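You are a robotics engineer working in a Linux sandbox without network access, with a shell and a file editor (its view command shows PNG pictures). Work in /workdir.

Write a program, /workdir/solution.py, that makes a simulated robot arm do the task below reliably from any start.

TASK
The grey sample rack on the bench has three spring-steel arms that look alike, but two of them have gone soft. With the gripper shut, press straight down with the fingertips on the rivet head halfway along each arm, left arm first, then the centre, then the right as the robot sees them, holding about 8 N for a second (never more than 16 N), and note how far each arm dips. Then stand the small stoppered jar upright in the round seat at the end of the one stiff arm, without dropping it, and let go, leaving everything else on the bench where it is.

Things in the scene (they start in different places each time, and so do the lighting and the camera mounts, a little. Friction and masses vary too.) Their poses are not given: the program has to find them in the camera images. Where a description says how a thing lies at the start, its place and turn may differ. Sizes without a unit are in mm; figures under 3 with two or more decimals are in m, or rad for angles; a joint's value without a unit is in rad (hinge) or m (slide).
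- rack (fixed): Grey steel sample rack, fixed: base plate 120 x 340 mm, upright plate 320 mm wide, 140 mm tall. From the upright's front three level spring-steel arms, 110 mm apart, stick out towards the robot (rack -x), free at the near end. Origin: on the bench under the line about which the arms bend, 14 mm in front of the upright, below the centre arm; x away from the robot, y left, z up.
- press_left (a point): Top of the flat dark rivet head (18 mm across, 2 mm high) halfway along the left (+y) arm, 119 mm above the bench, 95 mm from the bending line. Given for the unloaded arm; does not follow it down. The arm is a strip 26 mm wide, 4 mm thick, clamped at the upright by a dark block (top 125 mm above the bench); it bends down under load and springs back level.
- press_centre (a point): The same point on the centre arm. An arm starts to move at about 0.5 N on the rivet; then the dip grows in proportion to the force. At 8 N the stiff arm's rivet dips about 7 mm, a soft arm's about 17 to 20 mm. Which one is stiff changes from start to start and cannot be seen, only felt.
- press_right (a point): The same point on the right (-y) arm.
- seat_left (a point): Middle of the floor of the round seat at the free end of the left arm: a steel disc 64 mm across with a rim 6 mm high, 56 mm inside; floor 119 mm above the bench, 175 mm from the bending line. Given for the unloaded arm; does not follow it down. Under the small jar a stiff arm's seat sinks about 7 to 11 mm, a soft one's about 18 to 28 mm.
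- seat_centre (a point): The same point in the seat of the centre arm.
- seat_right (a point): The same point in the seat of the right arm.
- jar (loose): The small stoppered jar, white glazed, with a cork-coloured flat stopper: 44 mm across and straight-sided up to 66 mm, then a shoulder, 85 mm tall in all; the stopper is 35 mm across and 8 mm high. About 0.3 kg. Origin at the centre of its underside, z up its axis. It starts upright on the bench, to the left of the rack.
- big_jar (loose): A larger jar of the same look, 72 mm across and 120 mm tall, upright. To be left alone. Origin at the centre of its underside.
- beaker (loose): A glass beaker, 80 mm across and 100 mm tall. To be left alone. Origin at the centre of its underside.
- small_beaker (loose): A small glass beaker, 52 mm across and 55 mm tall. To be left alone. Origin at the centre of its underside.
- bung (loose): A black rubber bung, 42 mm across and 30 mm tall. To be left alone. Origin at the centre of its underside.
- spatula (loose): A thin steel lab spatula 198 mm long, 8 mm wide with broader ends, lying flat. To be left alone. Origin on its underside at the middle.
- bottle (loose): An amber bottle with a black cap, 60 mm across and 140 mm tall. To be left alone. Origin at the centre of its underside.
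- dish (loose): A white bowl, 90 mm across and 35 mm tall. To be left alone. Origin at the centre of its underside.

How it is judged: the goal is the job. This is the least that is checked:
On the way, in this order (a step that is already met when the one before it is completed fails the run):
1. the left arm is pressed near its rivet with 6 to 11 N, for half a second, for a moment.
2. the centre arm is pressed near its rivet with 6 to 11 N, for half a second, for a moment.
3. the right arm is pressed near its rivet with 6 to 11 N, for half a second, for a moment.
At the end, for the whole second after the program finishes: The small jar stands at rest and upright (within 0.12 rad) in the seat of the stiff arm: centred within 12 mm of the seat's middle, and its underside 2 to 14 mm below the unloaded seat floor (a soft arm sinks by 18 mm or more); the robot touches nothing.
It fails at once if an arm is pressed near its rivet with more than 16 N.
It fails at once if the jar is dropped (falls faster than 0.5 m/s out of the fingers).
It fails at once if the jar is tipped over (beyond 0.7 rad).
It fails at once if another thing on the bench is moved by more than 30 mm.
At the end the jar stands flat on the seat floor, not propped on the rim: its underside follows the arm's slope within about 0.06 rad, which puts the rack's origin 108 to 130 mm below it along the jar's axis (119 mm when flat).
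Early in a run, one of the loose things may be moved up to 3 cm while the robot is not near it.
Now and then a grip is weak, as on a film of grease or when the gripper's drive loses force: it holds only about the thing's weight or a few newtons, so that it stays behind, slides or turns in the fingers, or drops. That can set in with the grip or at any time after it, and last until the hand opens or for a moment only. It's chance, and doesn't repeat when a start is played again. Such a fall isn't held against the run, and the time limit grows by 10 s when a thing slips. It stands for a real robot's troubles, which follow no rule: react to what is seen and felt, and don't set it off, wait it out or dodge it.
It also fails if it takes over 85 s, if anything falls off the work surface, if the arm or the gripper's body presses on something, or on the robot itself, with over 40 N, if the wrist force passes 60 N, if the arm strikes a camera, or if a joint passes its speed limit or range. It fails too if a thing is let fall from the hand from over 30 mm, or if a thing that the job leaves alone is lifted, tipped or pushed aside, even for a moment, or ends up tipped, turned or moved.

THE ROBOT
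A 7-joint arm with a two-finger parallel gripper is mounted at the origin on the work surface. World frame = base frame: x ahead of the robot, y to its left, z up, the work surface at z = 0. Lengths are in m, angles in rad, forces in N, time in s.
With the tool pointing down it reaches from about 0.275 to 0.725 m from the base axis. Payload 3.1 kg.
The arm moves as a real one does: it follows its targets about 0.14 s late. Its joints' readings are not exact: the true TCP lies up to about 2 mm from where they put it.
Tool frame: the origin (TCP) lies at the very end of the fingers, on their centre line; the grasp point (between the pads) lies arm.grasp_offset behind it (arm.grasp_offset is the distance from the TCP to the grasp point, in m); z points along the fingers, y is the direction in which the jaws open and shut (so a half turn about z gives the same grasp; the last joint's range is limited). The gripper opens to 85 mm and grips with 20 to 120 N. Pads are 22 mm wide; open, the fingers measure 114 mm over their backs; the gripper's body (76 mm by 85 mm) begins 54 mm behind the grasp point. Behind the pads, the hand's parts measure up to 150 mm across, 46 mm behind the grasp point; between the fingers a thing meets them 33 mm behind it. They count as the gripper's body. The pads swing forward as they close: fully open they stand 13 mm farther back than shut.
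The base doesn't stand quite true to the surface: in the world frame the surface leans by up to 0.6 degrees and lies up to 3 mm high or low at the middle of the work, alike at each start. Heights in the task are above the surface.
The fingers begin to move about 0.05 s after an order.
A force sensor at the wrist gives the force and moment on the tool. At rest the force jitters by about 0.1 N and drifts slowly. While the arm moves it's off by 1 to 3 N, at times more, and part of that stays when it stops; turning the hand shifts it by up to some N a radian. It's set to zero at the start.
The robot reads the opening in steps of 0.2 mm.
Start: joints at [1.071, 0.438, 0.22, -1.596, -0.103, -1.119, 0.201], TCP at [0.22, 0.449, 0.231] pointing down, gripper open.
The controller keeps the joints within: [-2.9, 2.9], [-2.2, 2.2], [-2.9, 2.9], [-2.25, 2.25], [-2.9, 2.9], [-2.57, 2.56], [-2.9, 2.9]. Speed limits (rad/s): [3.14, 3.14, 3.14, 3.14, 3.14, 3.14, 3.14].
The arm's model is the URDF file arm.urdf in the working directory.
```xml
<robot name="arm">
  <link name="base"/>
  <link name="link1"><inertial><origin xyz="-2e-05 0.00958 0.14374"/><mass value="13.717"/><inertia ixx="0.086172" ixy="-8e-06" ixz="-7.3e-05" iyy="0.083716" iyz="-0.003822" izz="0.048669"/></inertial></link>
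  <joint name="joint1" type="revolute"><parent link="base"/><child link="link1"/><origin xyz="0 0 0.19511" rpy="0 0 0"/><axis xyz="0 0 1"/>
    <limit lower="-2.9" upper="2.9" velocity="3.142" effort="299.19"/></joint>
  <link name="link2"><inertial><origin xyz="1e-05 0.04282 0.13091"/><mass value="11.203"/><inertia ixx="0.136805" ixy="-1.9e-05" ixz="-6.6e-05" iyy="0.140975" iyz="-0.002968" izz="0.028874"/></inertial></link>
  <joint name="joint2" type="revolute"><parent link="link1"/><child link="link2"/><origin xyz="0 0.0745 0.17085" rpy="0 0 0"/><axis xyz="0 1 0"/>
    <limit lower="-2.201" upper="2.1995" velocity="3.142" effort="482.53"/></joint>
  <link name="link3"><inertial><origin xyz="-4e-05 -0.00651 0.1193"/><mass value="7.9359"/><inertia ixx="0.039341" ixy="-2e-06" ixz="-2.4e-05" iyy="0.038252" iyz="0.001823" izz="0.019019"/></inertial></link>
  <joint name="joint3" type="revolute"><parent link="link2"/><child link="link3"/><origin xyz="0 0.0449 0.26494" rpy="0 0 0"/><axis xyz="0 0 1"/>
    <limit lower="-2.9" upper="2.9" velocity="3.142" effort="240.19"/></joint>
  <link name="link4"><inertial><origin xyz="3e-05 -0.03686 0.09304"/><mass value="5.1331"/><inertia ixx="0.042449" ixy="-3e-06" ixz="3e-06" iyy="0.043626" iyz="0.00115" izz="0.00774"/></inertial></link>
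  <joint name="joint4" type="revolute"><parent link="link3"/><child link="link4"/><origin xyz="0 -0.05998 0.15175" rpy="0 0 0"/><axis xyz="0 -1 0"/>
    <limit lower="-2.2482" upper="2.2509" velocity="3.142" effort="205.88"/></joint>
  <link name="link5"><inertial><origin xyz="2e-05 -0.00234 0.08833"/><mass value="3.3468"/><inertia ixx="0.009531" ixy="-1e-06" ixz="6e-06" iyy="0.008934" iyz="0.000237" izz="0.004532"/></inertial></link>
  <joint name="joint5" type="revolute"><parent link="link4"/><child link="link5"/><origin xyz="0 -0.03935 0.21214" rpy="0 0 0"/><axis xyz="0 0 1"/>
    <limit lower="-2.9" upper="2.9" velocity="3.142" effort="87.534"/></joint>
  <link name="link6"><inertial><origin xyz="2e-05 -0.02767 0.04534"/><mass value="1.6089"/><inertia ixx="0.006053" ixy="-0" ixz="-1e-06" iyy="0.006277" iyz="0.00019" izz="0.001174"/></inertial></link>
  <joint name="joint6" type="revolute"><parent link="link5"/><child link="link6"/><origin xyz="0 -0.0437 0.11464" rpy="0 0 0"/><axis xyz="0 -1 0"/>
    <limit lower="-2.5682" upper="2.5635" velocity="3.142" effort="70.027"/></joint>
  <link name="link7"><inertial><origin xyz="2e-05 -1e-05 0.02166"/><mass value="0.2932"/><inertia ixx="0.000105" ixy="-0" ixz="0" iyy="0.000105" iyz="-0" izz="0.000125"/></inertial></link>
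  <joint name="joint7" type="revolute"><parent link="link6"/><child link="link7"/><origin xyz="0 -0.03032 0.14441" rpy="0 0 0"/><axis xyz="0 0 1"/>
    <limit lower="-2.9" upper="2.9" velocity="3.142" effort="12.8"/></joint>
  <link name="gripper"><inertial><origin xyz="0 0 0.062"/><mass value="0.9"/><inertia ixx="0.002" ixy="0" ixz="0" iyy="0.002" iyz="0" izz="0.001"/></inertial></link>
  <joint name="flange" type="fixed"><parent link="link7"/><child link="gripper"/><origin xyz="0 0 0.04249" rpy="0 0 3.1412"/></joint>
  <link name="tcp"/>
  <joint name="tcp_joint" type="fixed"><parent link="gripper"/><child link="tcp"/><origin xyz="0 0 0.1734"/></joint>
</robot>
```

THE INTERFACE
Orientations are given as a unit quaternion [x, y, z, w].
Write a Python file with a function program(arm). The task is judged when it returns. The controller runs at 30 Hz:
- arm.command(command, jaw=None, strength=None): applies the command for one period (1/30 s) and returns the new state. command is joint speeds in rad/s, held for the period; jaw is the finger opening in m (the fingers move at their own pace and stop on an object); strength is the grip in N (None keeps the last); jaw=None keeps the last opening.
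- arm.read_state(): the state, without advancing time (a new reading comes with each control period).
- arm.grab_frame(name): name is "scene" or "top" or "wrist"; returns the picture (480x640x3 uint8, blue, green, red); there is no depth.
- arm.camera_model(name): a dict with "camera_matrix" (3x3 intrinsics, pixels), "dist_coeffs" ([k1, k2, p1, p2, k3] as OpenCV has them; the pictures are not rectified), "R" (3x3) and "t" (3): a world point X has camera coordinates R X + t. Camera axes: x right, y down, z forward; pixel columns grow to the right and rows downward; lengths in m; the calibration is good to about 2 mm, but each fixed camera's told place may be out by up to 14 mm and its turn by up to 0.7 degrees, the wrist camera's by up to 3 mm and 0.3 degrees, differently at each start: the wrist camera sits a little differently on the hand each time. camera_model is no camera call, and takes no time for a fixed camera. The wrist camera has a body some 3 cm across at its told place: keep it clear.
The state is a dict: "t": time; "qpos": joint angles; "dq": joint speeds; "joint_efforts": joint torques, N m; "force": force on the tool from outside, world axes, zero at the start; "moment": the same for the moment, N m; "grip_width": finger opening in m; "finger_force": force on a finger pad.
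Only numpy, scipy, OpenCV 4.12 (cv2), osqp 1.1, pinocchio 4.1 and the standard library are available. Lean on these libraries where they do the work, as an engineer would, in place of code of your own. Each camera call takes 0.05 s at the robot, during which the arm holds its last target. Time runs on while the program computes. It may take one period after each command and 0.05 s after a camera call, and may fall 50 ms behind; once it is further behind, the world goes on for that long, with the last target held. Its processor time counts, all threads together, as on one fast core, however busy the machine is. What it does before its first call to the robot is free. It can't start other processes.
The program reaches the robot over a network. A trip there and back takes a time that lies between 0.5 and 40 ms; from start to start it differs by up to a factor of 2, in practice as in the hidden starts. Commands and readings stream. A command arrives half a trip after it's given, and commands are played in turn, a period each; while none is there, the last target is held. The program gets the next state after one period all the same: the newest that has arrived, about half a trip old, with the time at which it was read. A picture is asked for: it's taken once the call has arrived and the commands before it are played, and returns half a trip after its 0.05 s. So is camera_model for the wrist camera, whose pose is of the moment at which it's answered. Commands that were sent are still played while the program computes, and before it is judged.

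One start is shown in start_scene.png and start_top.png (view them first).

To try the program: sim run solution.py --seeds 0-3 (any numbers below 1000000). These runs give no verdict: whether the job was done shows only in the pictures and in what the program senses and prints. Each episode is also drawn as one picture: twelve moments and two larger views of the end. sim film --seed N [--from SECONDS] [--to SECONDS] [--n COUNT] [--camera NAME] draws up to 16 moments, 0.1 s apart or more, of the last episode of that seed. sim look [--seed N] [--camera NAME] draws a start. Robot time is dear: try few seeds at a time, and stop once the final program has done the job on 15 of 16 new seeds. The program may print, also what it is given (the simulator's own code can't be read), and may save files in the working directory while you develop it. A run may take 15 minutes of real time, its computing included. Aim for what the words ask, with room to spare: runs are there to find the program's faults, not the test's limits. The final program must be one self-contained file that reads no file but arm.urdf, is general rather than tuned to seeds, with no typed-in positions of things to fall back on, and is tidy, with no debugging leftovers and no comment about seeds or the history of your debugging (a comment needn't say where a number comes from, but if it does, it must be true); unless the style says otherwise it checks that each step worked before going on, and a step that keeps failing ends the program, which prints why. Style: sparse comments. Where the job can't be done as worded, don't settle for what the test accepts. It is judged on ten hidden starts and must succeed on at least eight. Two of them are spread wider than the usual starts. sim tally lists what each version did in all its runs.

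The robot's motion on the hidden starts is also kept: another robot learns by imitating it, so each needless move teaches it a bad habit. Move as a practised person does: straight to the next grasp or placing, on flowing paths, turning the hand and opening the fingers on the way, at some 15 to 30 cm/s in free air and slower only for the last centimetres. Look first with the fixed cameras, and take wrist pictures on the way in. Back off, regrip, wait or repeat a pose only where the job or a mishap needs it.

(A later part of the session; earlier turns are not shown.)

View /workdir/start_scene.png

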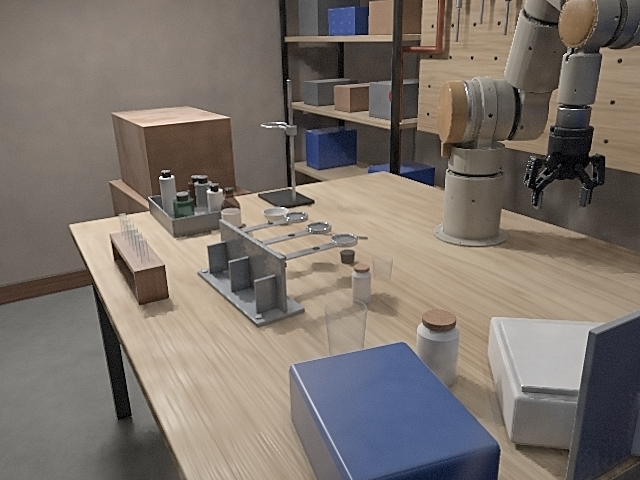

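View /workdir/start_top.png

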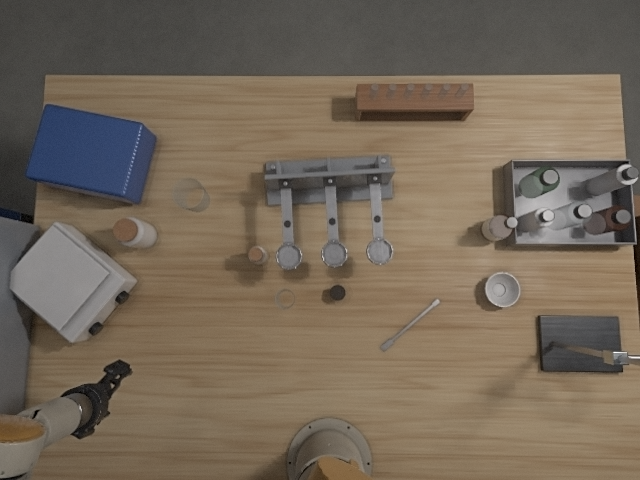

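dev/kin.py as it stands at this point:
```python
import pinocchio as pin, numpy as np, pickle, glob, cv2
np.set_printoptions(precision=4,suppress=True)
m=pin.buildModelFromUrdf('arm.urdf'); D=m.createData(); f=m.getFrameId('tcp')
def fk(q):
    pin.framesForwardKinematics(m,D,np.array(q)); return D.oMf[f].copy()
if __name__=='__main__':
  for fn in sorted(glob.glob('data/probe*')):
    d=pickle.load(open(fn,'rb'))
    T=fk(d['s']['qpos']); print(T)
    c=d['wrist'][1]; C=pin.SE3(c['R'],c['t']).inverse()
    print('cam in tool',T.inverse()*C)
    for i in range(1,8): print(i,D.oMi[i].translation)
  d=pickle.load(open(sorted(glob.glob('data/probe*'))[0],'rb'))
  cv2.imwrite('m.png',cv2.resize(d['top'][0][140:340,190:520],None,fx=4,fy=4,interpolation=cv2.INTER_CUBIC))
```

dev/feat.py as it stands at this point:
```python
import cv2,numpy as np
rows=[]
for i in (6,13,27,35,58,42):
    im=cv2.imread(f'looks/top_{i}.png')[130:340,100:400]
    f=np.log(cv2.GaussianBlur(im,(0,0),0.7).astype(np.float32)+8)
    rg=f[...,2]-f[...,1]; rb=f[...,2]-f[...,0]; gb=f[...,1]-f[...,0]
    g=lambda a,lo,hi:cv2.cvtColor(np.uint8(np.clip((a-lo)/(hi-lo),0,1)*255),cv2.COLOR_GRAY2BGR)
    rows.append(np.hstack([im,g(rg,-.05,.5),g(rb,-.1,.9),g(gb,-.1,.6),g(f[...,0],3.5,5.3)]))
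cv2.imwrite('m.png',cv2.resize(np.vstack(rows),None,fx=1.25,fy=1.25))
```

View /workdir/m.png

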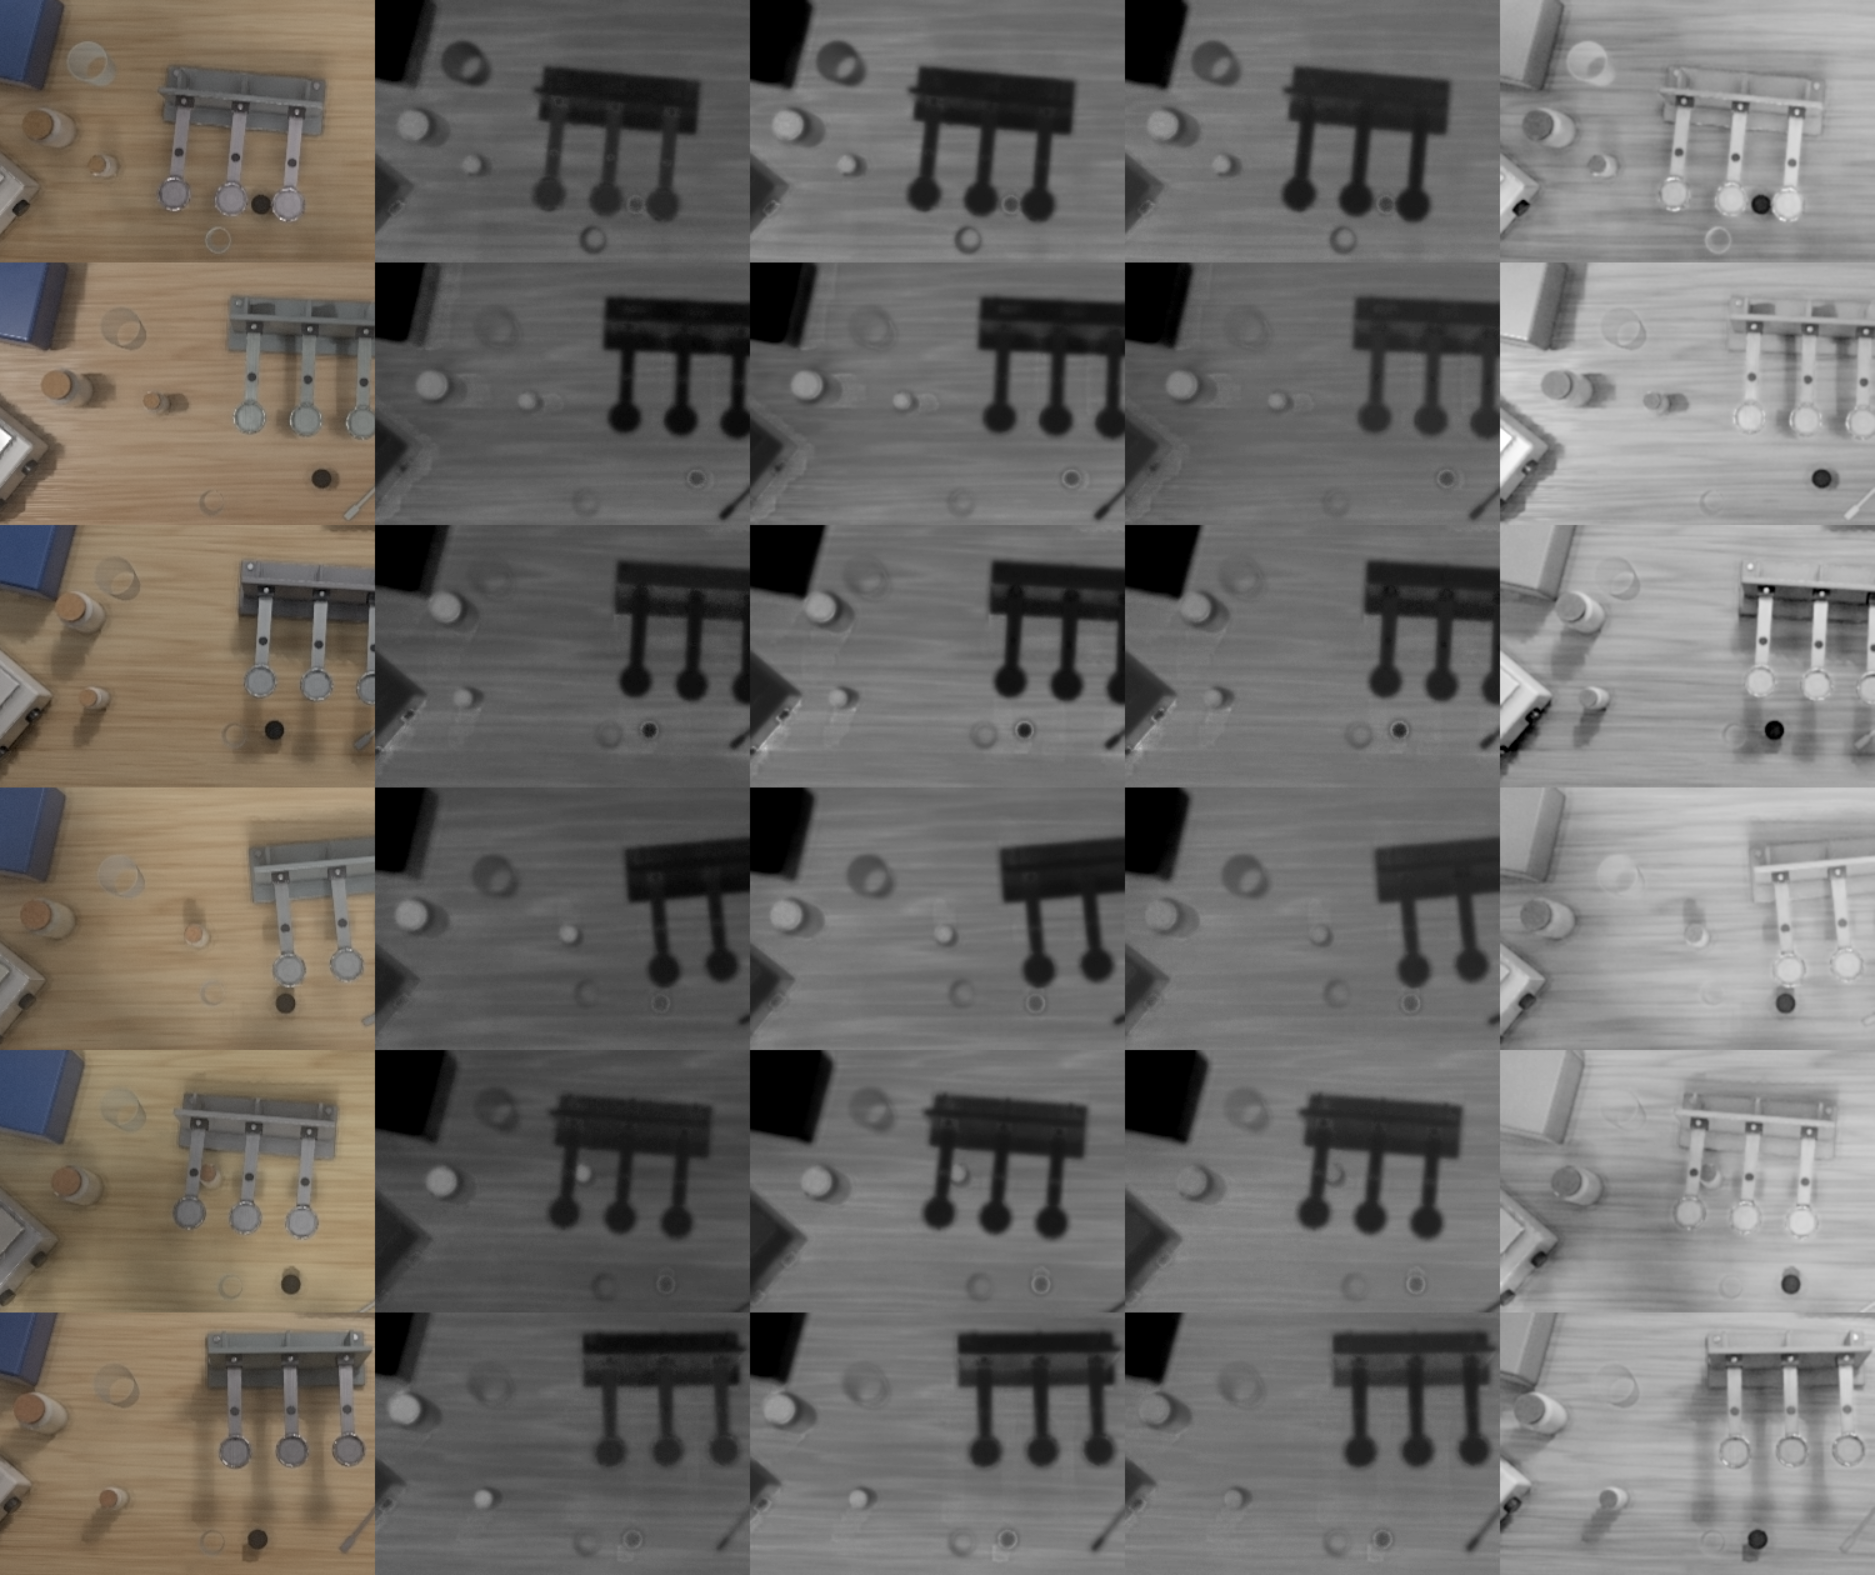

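```bash
cd /workdir; cat > dev/vis.py <<'E'
import cv2, numpy as np
from scipy.optimize import least_squares
from scipy.spatial.transform import Rotation
cv2.setNumThreads(1)
ARM_Z = 0.119
ARM_Y = (0.110, 0.0, -0.110)
RIVET_X, SEAT_X = -0.095, -0.175
JAR_R, JAR_H, STOPPER_R = 0.022, 0.085, 0.0175
AREA_CENTRE, AREA_SIZE, AREA_STEP = (0.50, 0.07), (0.66, 0.96), 0.003

def rot_z(a):
    return Rotation.from_euler("z", a).as_matrix()

class Rack:
    def __init__(self, origin, yaw):
        self.origin, self.yaw, self.R = np.array(origin, float), yaw, rot_z(yaw)
    def rivet(self, i):
        return self.origin + self.R @ (RIVET_X, ARM_Y[i], ARM_Z)
    def seat(self, i):
        return self.origin + self.R @ (SEAT_X, ARM_Y[i], ARM_Z)

class View:
    def __init__(self, image, model, R=None, t=None):
        self.K, self.dist = np.array(model["camera_matrix"]), np.array(model["dist_coeffs"])
        self.R = np.array(model["R"]) if R is None else R
        self.t = np.array(model["t"]) if t is None else t
        self.eye = -self.R.T @ self.t
        log = cv2.LUT(image, np.log(np.arange(256, dtype=np.float32) + 8))
        self.light = np.ascontiguousarray(log[..., 1])
        self.red = log[..., 2] - log[..., 1]

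    def plan(self, channel, centre, size, step, yaw=0.0, fill=0.0):
        """Resample a channel on a level plane; returns the map and a (row, col) -> point function."""
        axes = rot_z(yaw)[:, :2] * step
        shape = (np.array(size) / step / 2).round().astype(int) * 2 + 1
        corner = np.array(centre) - axes @ (shape - 1) / 2
        H = np.column_stack([self.R @ axes[:, 1], self.R @ axes[:, 0], self.R @ corner + self.t])
        maps = cv2.initUndistortRectifyMap(self.K, self.dist, np.linalg.inv(H), np.eye(3), (int(shape[1]), int(shape[0])), cv2.CV_32FC1)
        return cv2.remap(channel, *maps, cv2.INTER_LINEAR, borderValue=fill), lambda rc: corner + axes @ rc

    def project(self, P):
        return cv2.projectPoints(np.reshape(P,(-1,3)), cv2.Rodrigues(self.R)[0], self.t, self.K, self.dist)[0].reshape(-1,2)

def grid(half_x, half_y, step):
    nx, ny = round(half_x / step), round(half_y / step)
    return np.mgrid[-nx:nx + 1, -ny:ny + 1] * step

def ring(inner, outer, step):
    r = np.hypot(*grid(outer, outer, step))
    k = np.clip((outer - r) / step + 0.5, 0, 1) * (np.clip((r - inner) / step + 0.5, 0, 1) if inner else 1)
    return np.float32(k / k.sum())

def peak(score):
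    r, c = np.unravel_index(np.argmax(score[1:-1, 1:-1]), np.subtract(score.shape, 2))
    s = score[r:r + 3, c:c + 3]
    shift = [0.5 * (a - b) / min(a - 2 * m + b, -1e-9) for a, m, b in (s[:, 1], s[1])]
    return float(s[1, 1]), np.array([r + 1, c + 1]) + np.clip(shift, -0.5, 0.5)

def find_rack(view):
    step = 0.005
    red, point = view.plan(cv2.GaussianBlur(view.red,(0,0),1), (*AREA_CENTRE, ARM_Z), AREA_SIZE, step)
    X, Y = grid(0.11, 0.17, step)
    best = (-1,)
    for yaw in np.radians(np.arange(-40, 41, 4)):
        x = np.cos(yaw) * X + np.sin(yaw) * Y + RIVET_X - 0.03
        y = np.cos(yaw) * Y - np.sin(yaw) * X
        y_arm = np.min(np.abs(y[..., None] - ARM_Y), axis=-1)
        steel = ((y_arm < 0.013) & (x > SEAT_X)) | (np.hypot(x - SEAT_X, y_arm) < 0.032) | ((x > -0.03) & (abs(y) < 0.16))
        score, rc = peak(cv2.matchTemplate(red, -np.float32(steel), cv2.TM_CCOEFF_NORMED))
        if score > best[0]:
            best = (score, point(rc + np.array(X.shape) // 2), yaw)
    score, middle, yaw = best
    return score, Rack(middle - rot_z(yaw) @ (RIVET_X - 0.03, 0, ARM_Z), yaw)

def find_rivet(view, guess, yaw, reach, step):
    X, Y = grid(0.016, 0.011, step)
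    disc = np.float32(np.clip((np.hypot(X, Y) - 0.009) / step + 0.5, 0, 1))
    patch, point = view.plan(view.light, guess, (2 * reach + 0.032, 2 * reach + 0.022), step, yaw)
    score, rc = peak(cv2.matchTemplate(patch, disc, cv2.TM_CCOEFF_NORMED))
    return score, point(rc + np.array(X.shape) // 2)

def find_things(view, dbg=None):
    step = AREA_STEP
    small = cv2.resize(view.red, None, fx=0.25, fy=0.25, interpolation=cv2.INTER_AREA)
    bench = np.median(view.plan(view.red, (*AREA_CENTRE, 0), AREA_SIZE, 0.02)[0])
    excess = view.red - bench
    def stopper(radius, height, hide=None):
        m, point = view.plan(np.clip(excess, 0, 0.12), (*AREA_CENTRE, height), AREA_SIZE, step)
        return cv2.filter2D(m, -1, ring(0, radius, step)) - 1.5*cv2.filter2D(m, -1, ring(radius + 0.006, radius + 0.016, step)), point
    out={}
    s, point = stopper(0.029, 0.120)
    v, rc = peak(s); out['big']=(v,point(rc))
    s, point = stopper(STOPPER_R, JAR_H)
    v, rc = peak(s); out['jar']=(v,point(rc))
    s2=s.copy(); cv2.circle(s2,(int(rc[1]),int(rc[0])),10,0,-1); out['jar2']=(peak(s2)[0],point(peak(s2)[1]))
    # glass
    soft = cv2.GaussianBlur(excess,(0,0),1.0)
    solid = cv2.dilate(np.uint8((soft < -0.13) | (soft > 0.07)), np.ones((7, 7), np.uint8))
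    for k,r,h in (('jar',0.022,0.085),('big',0.036,0.12)):
        p=out[k][1]; a=np.linspace(0,6.3,16)
        P=np.array([[p[0]+(r+.006)*np.cos(t),p[1]+(r+.006)*np.sin(t),z] for t in a for z in (0,h)])
        cv2.fillConvexPoly(solid,cv2.convexHull(view.project(P).astype(np.int32)),1)
    free = np.float32(1 - solid)
    level = cv2.blur(soft * free, (61, 61)) / (cv2.blur(free, (61, 61)) + 1e-3)
    pale = np.clip(level - soft, -0.01, 0.03) * free
    if dbg is not None: dbg.append(pale)
    for k,r,h in (('beaker',0.04,0.1),('small',0.026,0.055)):
        tot=0
        for f in (0.3,0.65,1.0):
            m, point = view.plan(pale, (*AREA_CENTRE, f*h), AREA_SIZE, step)
            rr=r*(0.8+0.2*f)
            tot=tot+cv2.filter2D(m,-1,ring(rr-0.007,rr,step))/3
            if f==0.65: tot=tot-cv2.filter2D(m,-1,ring(r+0.014,r+0.024,step))
        if k=='small': cv2.circle(tot,(int(rc[1]),int(rc[0])),20,0,-1)
        v, rc = peak(tot); out[k]=(v,point(rc))
        cv2.circle(tot,(int(rc[1]),int(rc[0])),15,0,-1); out[k+'2']=(peak(tot)[0],point(peak(tot)[1]))
    return out
E
cat > dev/t_top.py <<'E'
import sys; sys.path.insert(0,'dev')
from vis import *
import pickle,glob,time
model=pickle.load(open(sorted(glob.glob('data/probe*'))[0],'rb'))['top'][1]
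ims=[];pl=[]
for i in range(60):
    im=cv2.imread(f'looks/top_{i}.png'); t=time.process_time(); v=View(im,model)
    sc,r=find_rack(v); rv=[find_rivet(v,r.rivet(k),r.yaw,0.015,0.001) for k in range(3)]
    t1=time.process_time(); d=[]; o=find_things(v,d); t2=time.process_time()
    print(i,'%.2f'%sc,r.origin[:2].round(2),round(np.degrees(r.yaw)),[round(a[0],2) for a in rv],'%.0f %.0f'%tuple(1e3*np.linalg.norm(rv[k][1]-rv[k+1][1]) for k in (0,1)),{k:round(a[0]*1000) for k,a in o.items()},o['jar'][1][:2].round(2),'%.0f %.0fms'%((t1-t)*1e3,(t2-t1)*1e3))
    for a in rv: cv2.circle(im,tuple(v.project(a[1])[0].round().astype(int).tolist()),2,(0,255,0),-1)
    for k,c,rr in (('jar',(0,0,255),8),('big',(255,0,0),13),('beaker',(255,255,0),17),('small',(255,0,255),11)):
        cv2.circle(im,tuple(v.project(o[k][1])[0].round().astype(int).tolist()),rr,c,1)
    ims.append(im[130:350,100:480])
for k in range(2): cv2.imwrite(f'm{k}.png',np.vstack([np.hstack(ims[30*k+5*r:30*k+5*r+5]) for r in range(6)]))
E
python dev/t_top.py
```

View /workdir/m0.png

View /workdir/m1.png

```text
0 0.85 [ 0.6  -0.19] -8 [0.95, 0.95, 0.95] 111 111 {'big': 66, 'jar': 58, 'jar2': 35, 'beaker': 28, 'beaker2': 27, 'small': 31, 'small2': 27} [0.41 0.3 ] 20 51ms
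1 0.88 [ 0.6 -0.1] 8 [0.95, 0.95, 0.94] 109 109 {'big': 93, 'jar': 98, 'jar2': 63, 'beaker': 27, 'beaker2': 25, 'small': 35, 'small2': 34} [0.53 0.38] 16 49ms
2 0.79 [ 0.66 -0.08] -8 [0.92, 0.92, 0.92] 109 108 {'big': 97, 'jar': 62, 'jar2': 49, 'beaker': 35, 'beaker2': 25, 'small': 35, 'small2': 34} [0.58 0.28] 15 49ms
3 0.78 [ 0.7 -0.1] 0 [0.93, 0.92, 0.94] 110 110 {'big': 93, 'jar': 52, 'jar2': 45, 'beaker': 36, 'beaker2': 28, 'small': 35, 'small2': 35} [0.45 0.23] 15 46ms
4 0.79 [ 0.61 -0.1 ] 4 [0.94, 0.95, 0.94] 109 109 {'big': 103, 'jar': 83, 'jar2': 43, 'beaker': 33, 'beaker2': 29, 'small': 35, 'small2': 35} [0.59 0.19] 13 46ms
5 0.84 [0.62 0.03] -4 [0.93, 0.93, 0.94] 111 110 {'big': 63, 'jar': 55, 'jar2': 31, 'beaker': 27, 'beaker2': 25, 'small': 35, 'small2': 34} [0.51 0.26] 14 46ms
6 0.89 [0.59 0.1 ] -8 [0.95, 0.94, 0.95] 111 110 {'big': 58, 'jar': 43, 'jar2': 35, 'beaker': 35, 'beaker2': 27, 'small': 34, 'small2': 33} [0.49 0.4 ] 13 45ms
7 0.83 [0.68 0.  ] -8 [0.94, 0.94, 0.94] 111 111 {'big': 38, 'jar': 29, 'jar2': 24, 'beaker': 21, 'beaker2': 16, 'small': 24, 'small2': 20} [0.59 0.3 ] 14 46ms
8 0.89 [0.62 0.  ] 4 [0.94, 0.94, 0.93] 110 110 {'big': 68, 'jar': 60, 'jar2': 37, 'beaker': 37, 'beaker2': 31, 'small': 35, 'small2': 35} [0.41 0.36] 13 45ms
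9 0.85 [ 0.68 -0.05] 4 [0.93, 0.93, 0.93] 109 109 {'big': 85, 'jar': 59, 'jar2': 40, 'beaker': 29, 'beaker2': 26, 'small': 34, 'small2': 33} [0.39 0.22] 14 45ms
10 0.84 [ 0.68 -0.11] 4 [0.95, 0.94, 0.94] 108 109 {'big': 59, 'jar': 54, 'jar2': 29, 'beaker': 28, 'beaker2': 27, 'small': 34, 'small2': 23} [0.48 0.24] 14 45ms
11 0.78 [ 0.67 -0.07] -8 [0.93, 0.89, 0.76] 109 109 {'big': 78, 'jar': 64, 'jar2': 51, 'beaker': 33, 'beaker2': 27, 'small': 36, 'small2': 35} [0.48 0.2 ] 13 48ms
12 0.88 [ 0.7  -0.03] 4 [0.95, 0.94, 0.95] 110 109 {'big': 89, 'jar': 99, 'jar2': 75, 'beaker': 36, 'beaker2': 26, 'small': 25, 'small2': 24} [0.59 0.38] 14 47ms
13 0.87 [ 0.66 -0.03] -4 [0.95, 0.95, 0.95] 110 109 {'big': 48, 'jar': 39, 'jar2': 34, 'beaker': 22, 'beaker2': 19, 'small': 31, 'small2': 22} [0.54 0.29] 14 46ms
14 0.86 [ 0.68 -0.  ] 4 [0.94, 0.95, 0.95] 111 110 {'big': 95, 'jar': 73, 'jar2': 38, 'beaker': 36, 'beaker2': 26, 'small': 34, 'small2': 34} [0.46 0.24] 15 48ms
15 0.84 [ 0.62 -0.15] -4 [0.94, 0.94, 0.94] 109 109 {'big': 78, 'jar': 48, 'jar2': 38, 'beaker': 36, 'beaker2': 27, 'small': 34, 'small2': 31} [0.43 0.42] 14 46ms
16 0.84 [ 0.58 -0.09] -4 [0.93, 0.94, 0.94] 110 110 {'big': 96, 'jar': 82, 'jar2': 48, 'beaker': 35, 'beaker2': 31, 'small': 25, 'small2': 24} [0.47 0.2 ] 14 48ms
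17 0.82 [ 0.66 -0.13] 0 [0.94, 0.94, 0.95] 111 110 {'big': 87, 'jar': 75, 'jar2': 36, 'beaker': 29, 'beaker2': 25, 'small': 35, 'small2': 35} [0.38 0.25] 14 47ms
18 0.89 [ 0.62 -0.01] -4 [0.95, 0.94, 0.94] 109 109 {'big': 84, 'jar': 70, 'jar2': 48, 'beaker': 33, 'beaker2': 20, 'small': 30, 'small2': 18} [0.48 0.27] 14 47ms
19 0.80 [ 0.65 -0.1 ] -8 [0.95, 0.94, 0.95] 109 109 {'big': 71, 'jar': 54, 'jar2': 38, 'beaker': 36, 'beaker2': 26, 'small': 35, 'small2': 35} [0.51 0.24] 14 48ms
20 0.75 [ 0.7  -0.12] 0 [0.95, 0.94, 0.94] 109 108 {'big': 102, 'jar': 62, 'jar2': 44, 'beaker': 32, 'beaker2': 27, 'small': 35, 'small2': 34} [0.32 0.39] 13 46ms
21 0.86 [0.69 0.04] -4 [0.94, 0.95, 0.95] 112 111 {'big': 100, 'jar': 90, 'jar2': 34, 'beaker': 32, 'beaker2': 25, 'small': 33, 'small2': 33} [0.53 0.38] 14 46ms
22 0.84 [ 0.58 -0.18] 4 [0.95, 0.95, 0.95] 112 112 {'big': 98, 'jar': 90, 'jar2': 35, 'beaker': 35, 'beaker2': 26, 'small': 35, 'small2': 35} [0.49 0.33] 14 45ms
23 0.85 [0.62 0.07] -8 [0.95, 0.95, 0.94] 109 108 {'big': 79, 'jar': 66, 'jar2': 39, 'beaker': 27, 'beaker2': 22, 'small': 31, 'small2': 31} [0.49 0.25] 14 45ms
24 0.87 [ 0.59 -0.08] 0 [0.95, 0.94, 0.94] 110 110 {'big': 69, 'jar': 41, 'jar2': 40, 'beaker': 28, 'beaker2': 27, 'small': 34, 'small2': 33} [0.6  0.45] 14 45ms
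25 0.79 [ 0.7  -0.18] 0 [0.94, 0.95, 0.93] 108 109 {'big': 87, 'jar': 48, 'jar2': 48, 'beaker': 29, 'beaker2': 28, 'small': 35, 'small2': 33} [0.56 0.45] 14 45ms
26 0.84 [ 0.66 -0.02] 0 [0.93, 0.94, 0.94] 109 108 {'big': 58, 'jar': 59, 'jar2': 39, 'beaker': 33, 'beaker2': 26, 'small': 30, 'small2': 22} [0.51 0.33] 14 46ms
27 0.85 [ 0.66 -0.05] -4 [0.94, 0.93, 0.93] 109 109 {'big': 71, 'jar': 45, 'jar2': 34, 'beaker': 36, 'beaker2': 24, 'small': 28, 'small2': 22} [0.48 0.42] 14 46ms
28 0.88 [ 0.59 -0.01] -8 [0.93, 0.94, 0.94] 109 109 {'big': 57, 'jar': 40, 'jar2': 30, 'beaker': 37, 'beaker2': 26, 'small': 34, 'small2': 33} [0.61 0.23] 14 46ms
29 0.88 [ 0.58 -0.08] -4 [0.95, 0.95, 0.95] 112 112 {'big': 96, 'jar': 82, 'jar2': 41, 'beaker': 35, 'beaker2': 26, 'small': 29, 'small2': 27} [0.54 0.42] 14 46ms
30 0.86 [ 0.62 -0.04] 4 [0.96, 0.95, 0.95] 111 111 {'big': 88, 'jar': 77, 'jar2': 43, 'beaker': 30, 'beaker2': 26, 'small': 35, 'small2': 33} [0.41 0.35] 14 47ms
31 0.76 [ 0.65 -0.16] -4 [0.93, 0.94, 0.92] 108 107 {'big': 60, 'jar': 49, 'jar2': 45, 'beaker': 29, 'beaker2': 29, 'small': 28, 'small2': 24} [0.44 0.32] 14 46ms
32 0.84 [ 0.6  -0.07] -4 [0.94, 0.95, 0.95] 111 111 {'big': 59, 'jar': 36, 'jar2': 34, 'beaker': 33, 'beaker2': 27, 'small': 34, 'small2': 34} [0.59 0.52] 14 46ms
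33 0.84 [ 0.66 -0.04] -4 [0.94, 0.95, 0.95] 112 112 {'big': 81, 'jar': 94, 'jar2': 37, 'beaker': 32, 'beaker2': 27, 'small': 35, 'small2': 34} [0.5  0.38] 14 47ms
34 0.83 [ 0.66 -0.05] 0 [0.94, 0.94, 0.95] 109 108 {'big': 59, 'jar': 40, 'jar2': 38, 'beaker': 25, 'beaker2': 23, 'small': 27, 'small2': 27} [0.4  0.27] 14 48ms
35 0.90 [ 0.63 -0.09] 4 [0.94, 0.95, 0.94] 112 112 {'big': 80, 'jar': 56, 'jar2': 37, 'beaker': 37, 'beaker2': 31, 'small': 24, 'small2': 19} [0.53 0.2 ] 14 47ms
36 0.87 [ 0.59 -0.12] -4 [0.94, 0.94, 0.94] 110 109 {'big': 57, 'jar': 39, 'jar2': 25, 'beaker': 27, 'beaker2': 21, 'small': 22, 'small2': 17} [0.4  0.23] 14 45ms
37 0.84 [ 0.69 -0.05] 4 [0.94, 0.93, 0.93] 111 111 {'big': 52, 'jar': 61, 'jar2': 27, 'beaker': 30, 'beaker2': 26, 'small': 33, 'small2': 27} [0.47 0.18] 14 46ms
38 0.85 [ 0.64 -0.09] 0 [0.94, 0.94, 0.94] 110 110 {'big': 95, 'jar': 77, 'jar2': 38, 'beaker': 27, 'beaker2': 25, 'small': 33, 'small2': 33} [0.44 0.17] 14 45ms
39 0.89 [0.61 0.07] -4 [0.93, 0.94, 0.94] 109 109 {'big': 91, 'jar': 81, 'jar2': 42, 'beaker': 33, 'beaker2': 20, 'small': 21, 'small2': 19} [0.5  0.27] 14 46ms
40 0.82 [ 0.63 -0.14] -4 [0.94, 0.95, 0.95] 110 109 {'big': 78, 'jar': 69, 'jar2': 43, 'beaker': 36, 'beaker2': 21, 'small': 22, 'small2': 16} [0.52 0.33] 14 45ms
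41 0.87 [0.6 0.1] 4 [0.96, 0.95, 0.96] 112 112 {'big': 83, 'jar': 68, 'jar2': 43, 'beaker': 27, 'beaker2': 25, 'small': 35, 'small2': 33} [0.48 0.26] 14 46ms
42 0.82 [0.7  0.01] 0 [0.95, 0.94, 0.95] 111 110 {'big': 67, 'jar': 81, 'jar2': 38, 'beaker': 27, 'beaker2': 25, 'small': 34, 'small2': 34} [0.45 0.37] 14 46ms
43 0.88 [ 0.64 -0.1 ] 4 [0.94, 0.93, 0.95] 112 112 {'big': 54, 'jar': 34, 'jar2': 29, 'beaker': 28, 'beaker2': 16, 'small': 24, 'small2': 17} [0.51 0.27] 13 46ms
44 0.86 [ 0.68 -0.1 ] 8 [0.91, 0.93, 0.92] 110 109 {'big': 93, 'jar': 80, 'jar2': 47, 'beaker': 36, 'beaker2': 26, 'small': 35, 'small2': 33} [0.57 0.39] 14 45ms
45 0.86 [0.64 0.03] 4 [0.94, 0.95, 0.94] 111 112 {'big': 81, 'jar': 68, 'jar2': 63, 'beaker': 28, 'beaker2': 26, 'small': 35, 'small2': 34} [0.57 0.32] 14 46ms
46 0.84 [ 0.68 -0.01] 4 [0.95, 0.95, 0.94] 110 110 {'big': 82, 'jar': 67, 'jar2': 54, 'beaker': 31, 'beaker2': 26, 'small': 35, 'small2': 34} [ 0.58 -0.37] 14 46ms
47 0.89 [ 0.62 -0.01] 0 [0.94, 0.94, 0.94] 112 112 {'big': 84, 'jar': 82, 'jar2': 35, 'beaker': 39, 'beaker2': 19, 'small': 24, 'small2': 18} [0.61 0.33] 14 45ms
48 0.88 [0.64 0.  ] 4 [0.94, 0.94, 0.94] 111 111 {'big': 80, 'jar': 74, 'jar2': 38, 'beaker': 37, 'beaker2': 27, 'small': 35, 'small2': 35} [0.64 0.3 ] 14 47ms
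49 0.85 [ 0.67 -0.07] 4 [0.94, 0.93, 0.93] 110 111 {'big': 20, 'jar': 30, 'jar2': 18, 'beaker': 26, 'beaker2': 22, 'small': 28, 'small2': 23} [0.41 0.35] 14 45ms
50 0.88 [0.61 0.08] 4 [0.95, 0.95, 0.96] 112 112 {'big': 31, 'jar': 78, 'jar2': 19, 'beaker': 39, 'beaker2': 32, 'small': 39, 'small2': 24} [0.38 0.42] 14 45ms
51 0.84 [ 0.65 -0.11] -4 [0.95, 0.95, 0.94] 109 109 {'big': 103, 'jar': 88, 'jar2': 40, 'beaker': 27, 'beaker2': 25, 'small': 30, 'small2': 22} [0.65 0.3 ] 14 47ms
52 0.85 [ 0.69 -0.07] -8 [0.94, 0.92, 0.93] 110 109 {'big': 86, 'jar': 68, 'jar2': 42, 'beaker': 34, 'beaker2': 26, 'small': 35, 'small2': 35} [0.37 0.29] 14 46ms
53 0.88 [ 0.63 -0.08] 8 [0.94, 0.94, 0.95] 110 110 {'big': 64, 'jar': 83, 'jar2': 40, 'beaker': 26, 'beaker2': 23, 'small': 34, 'small2': 34} [0.65 0.24] 14 46ms
54 0.85 [ 0.72 -0.  ] 0 [0.94, 0.96, 0.95] 110 110 {'big': 101, 'jar': 71, 'jar2': 41, 'beaker': 36, 'beaker2': 33, 'small': 35, 'small2': 34} [0.63 0.23] 14 46ms
55 0.83 [0.66 0.01] -4 [0.94, 0.94, 0.95] 109 109 {'big': 64, 'jar': 61, 'jar2': 38, 'beaker': 35, 'beaker2': 25, 'small': 35, 'small2': 35} [0.61 0.4 ] 14 46ms
56 0.87 [ 0.62 -0.05] 4 [0.94, 0.94, 0.94] 109 109 {'big': 76, 'jar': 72, 'jar2': 39, 'beaker': 31, 'beaker2': 25, 'small': 35, 'small2': 35} [0.62 0.3 ] 14 46ms
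57 0.83 [ 0.66 -0.02] -4 [0.94, 0.94, 0.95] 111 111 {'big': 94, 'jar': 85, 'jar2': 41, 'beaker': 30, 'beaker2': 27, 'small': 35, 'small2': 35} [0.48 0.24] 14 46ms
58 0.83 [0.65 0.08] -8 [0.94, 0.93, 0.95] 109 109 {'big': 91, 'jar': 64, 'jar2': 43, 'beaker': 30, 'beaker2': 29, 'small': 36, 'small2': 35} [0.57 0.17] 14 45ms
59 0.81 [0.66 0.03] -4 [0.95, 0.95, 0.94] 112 111 {'big': 86, 'jar': 73, 'jar2': 33, 'beaker': 28, 'beaker2': 27, 'small': 35, 'small2': 34} [0.61 0.42] 14 46ms
```

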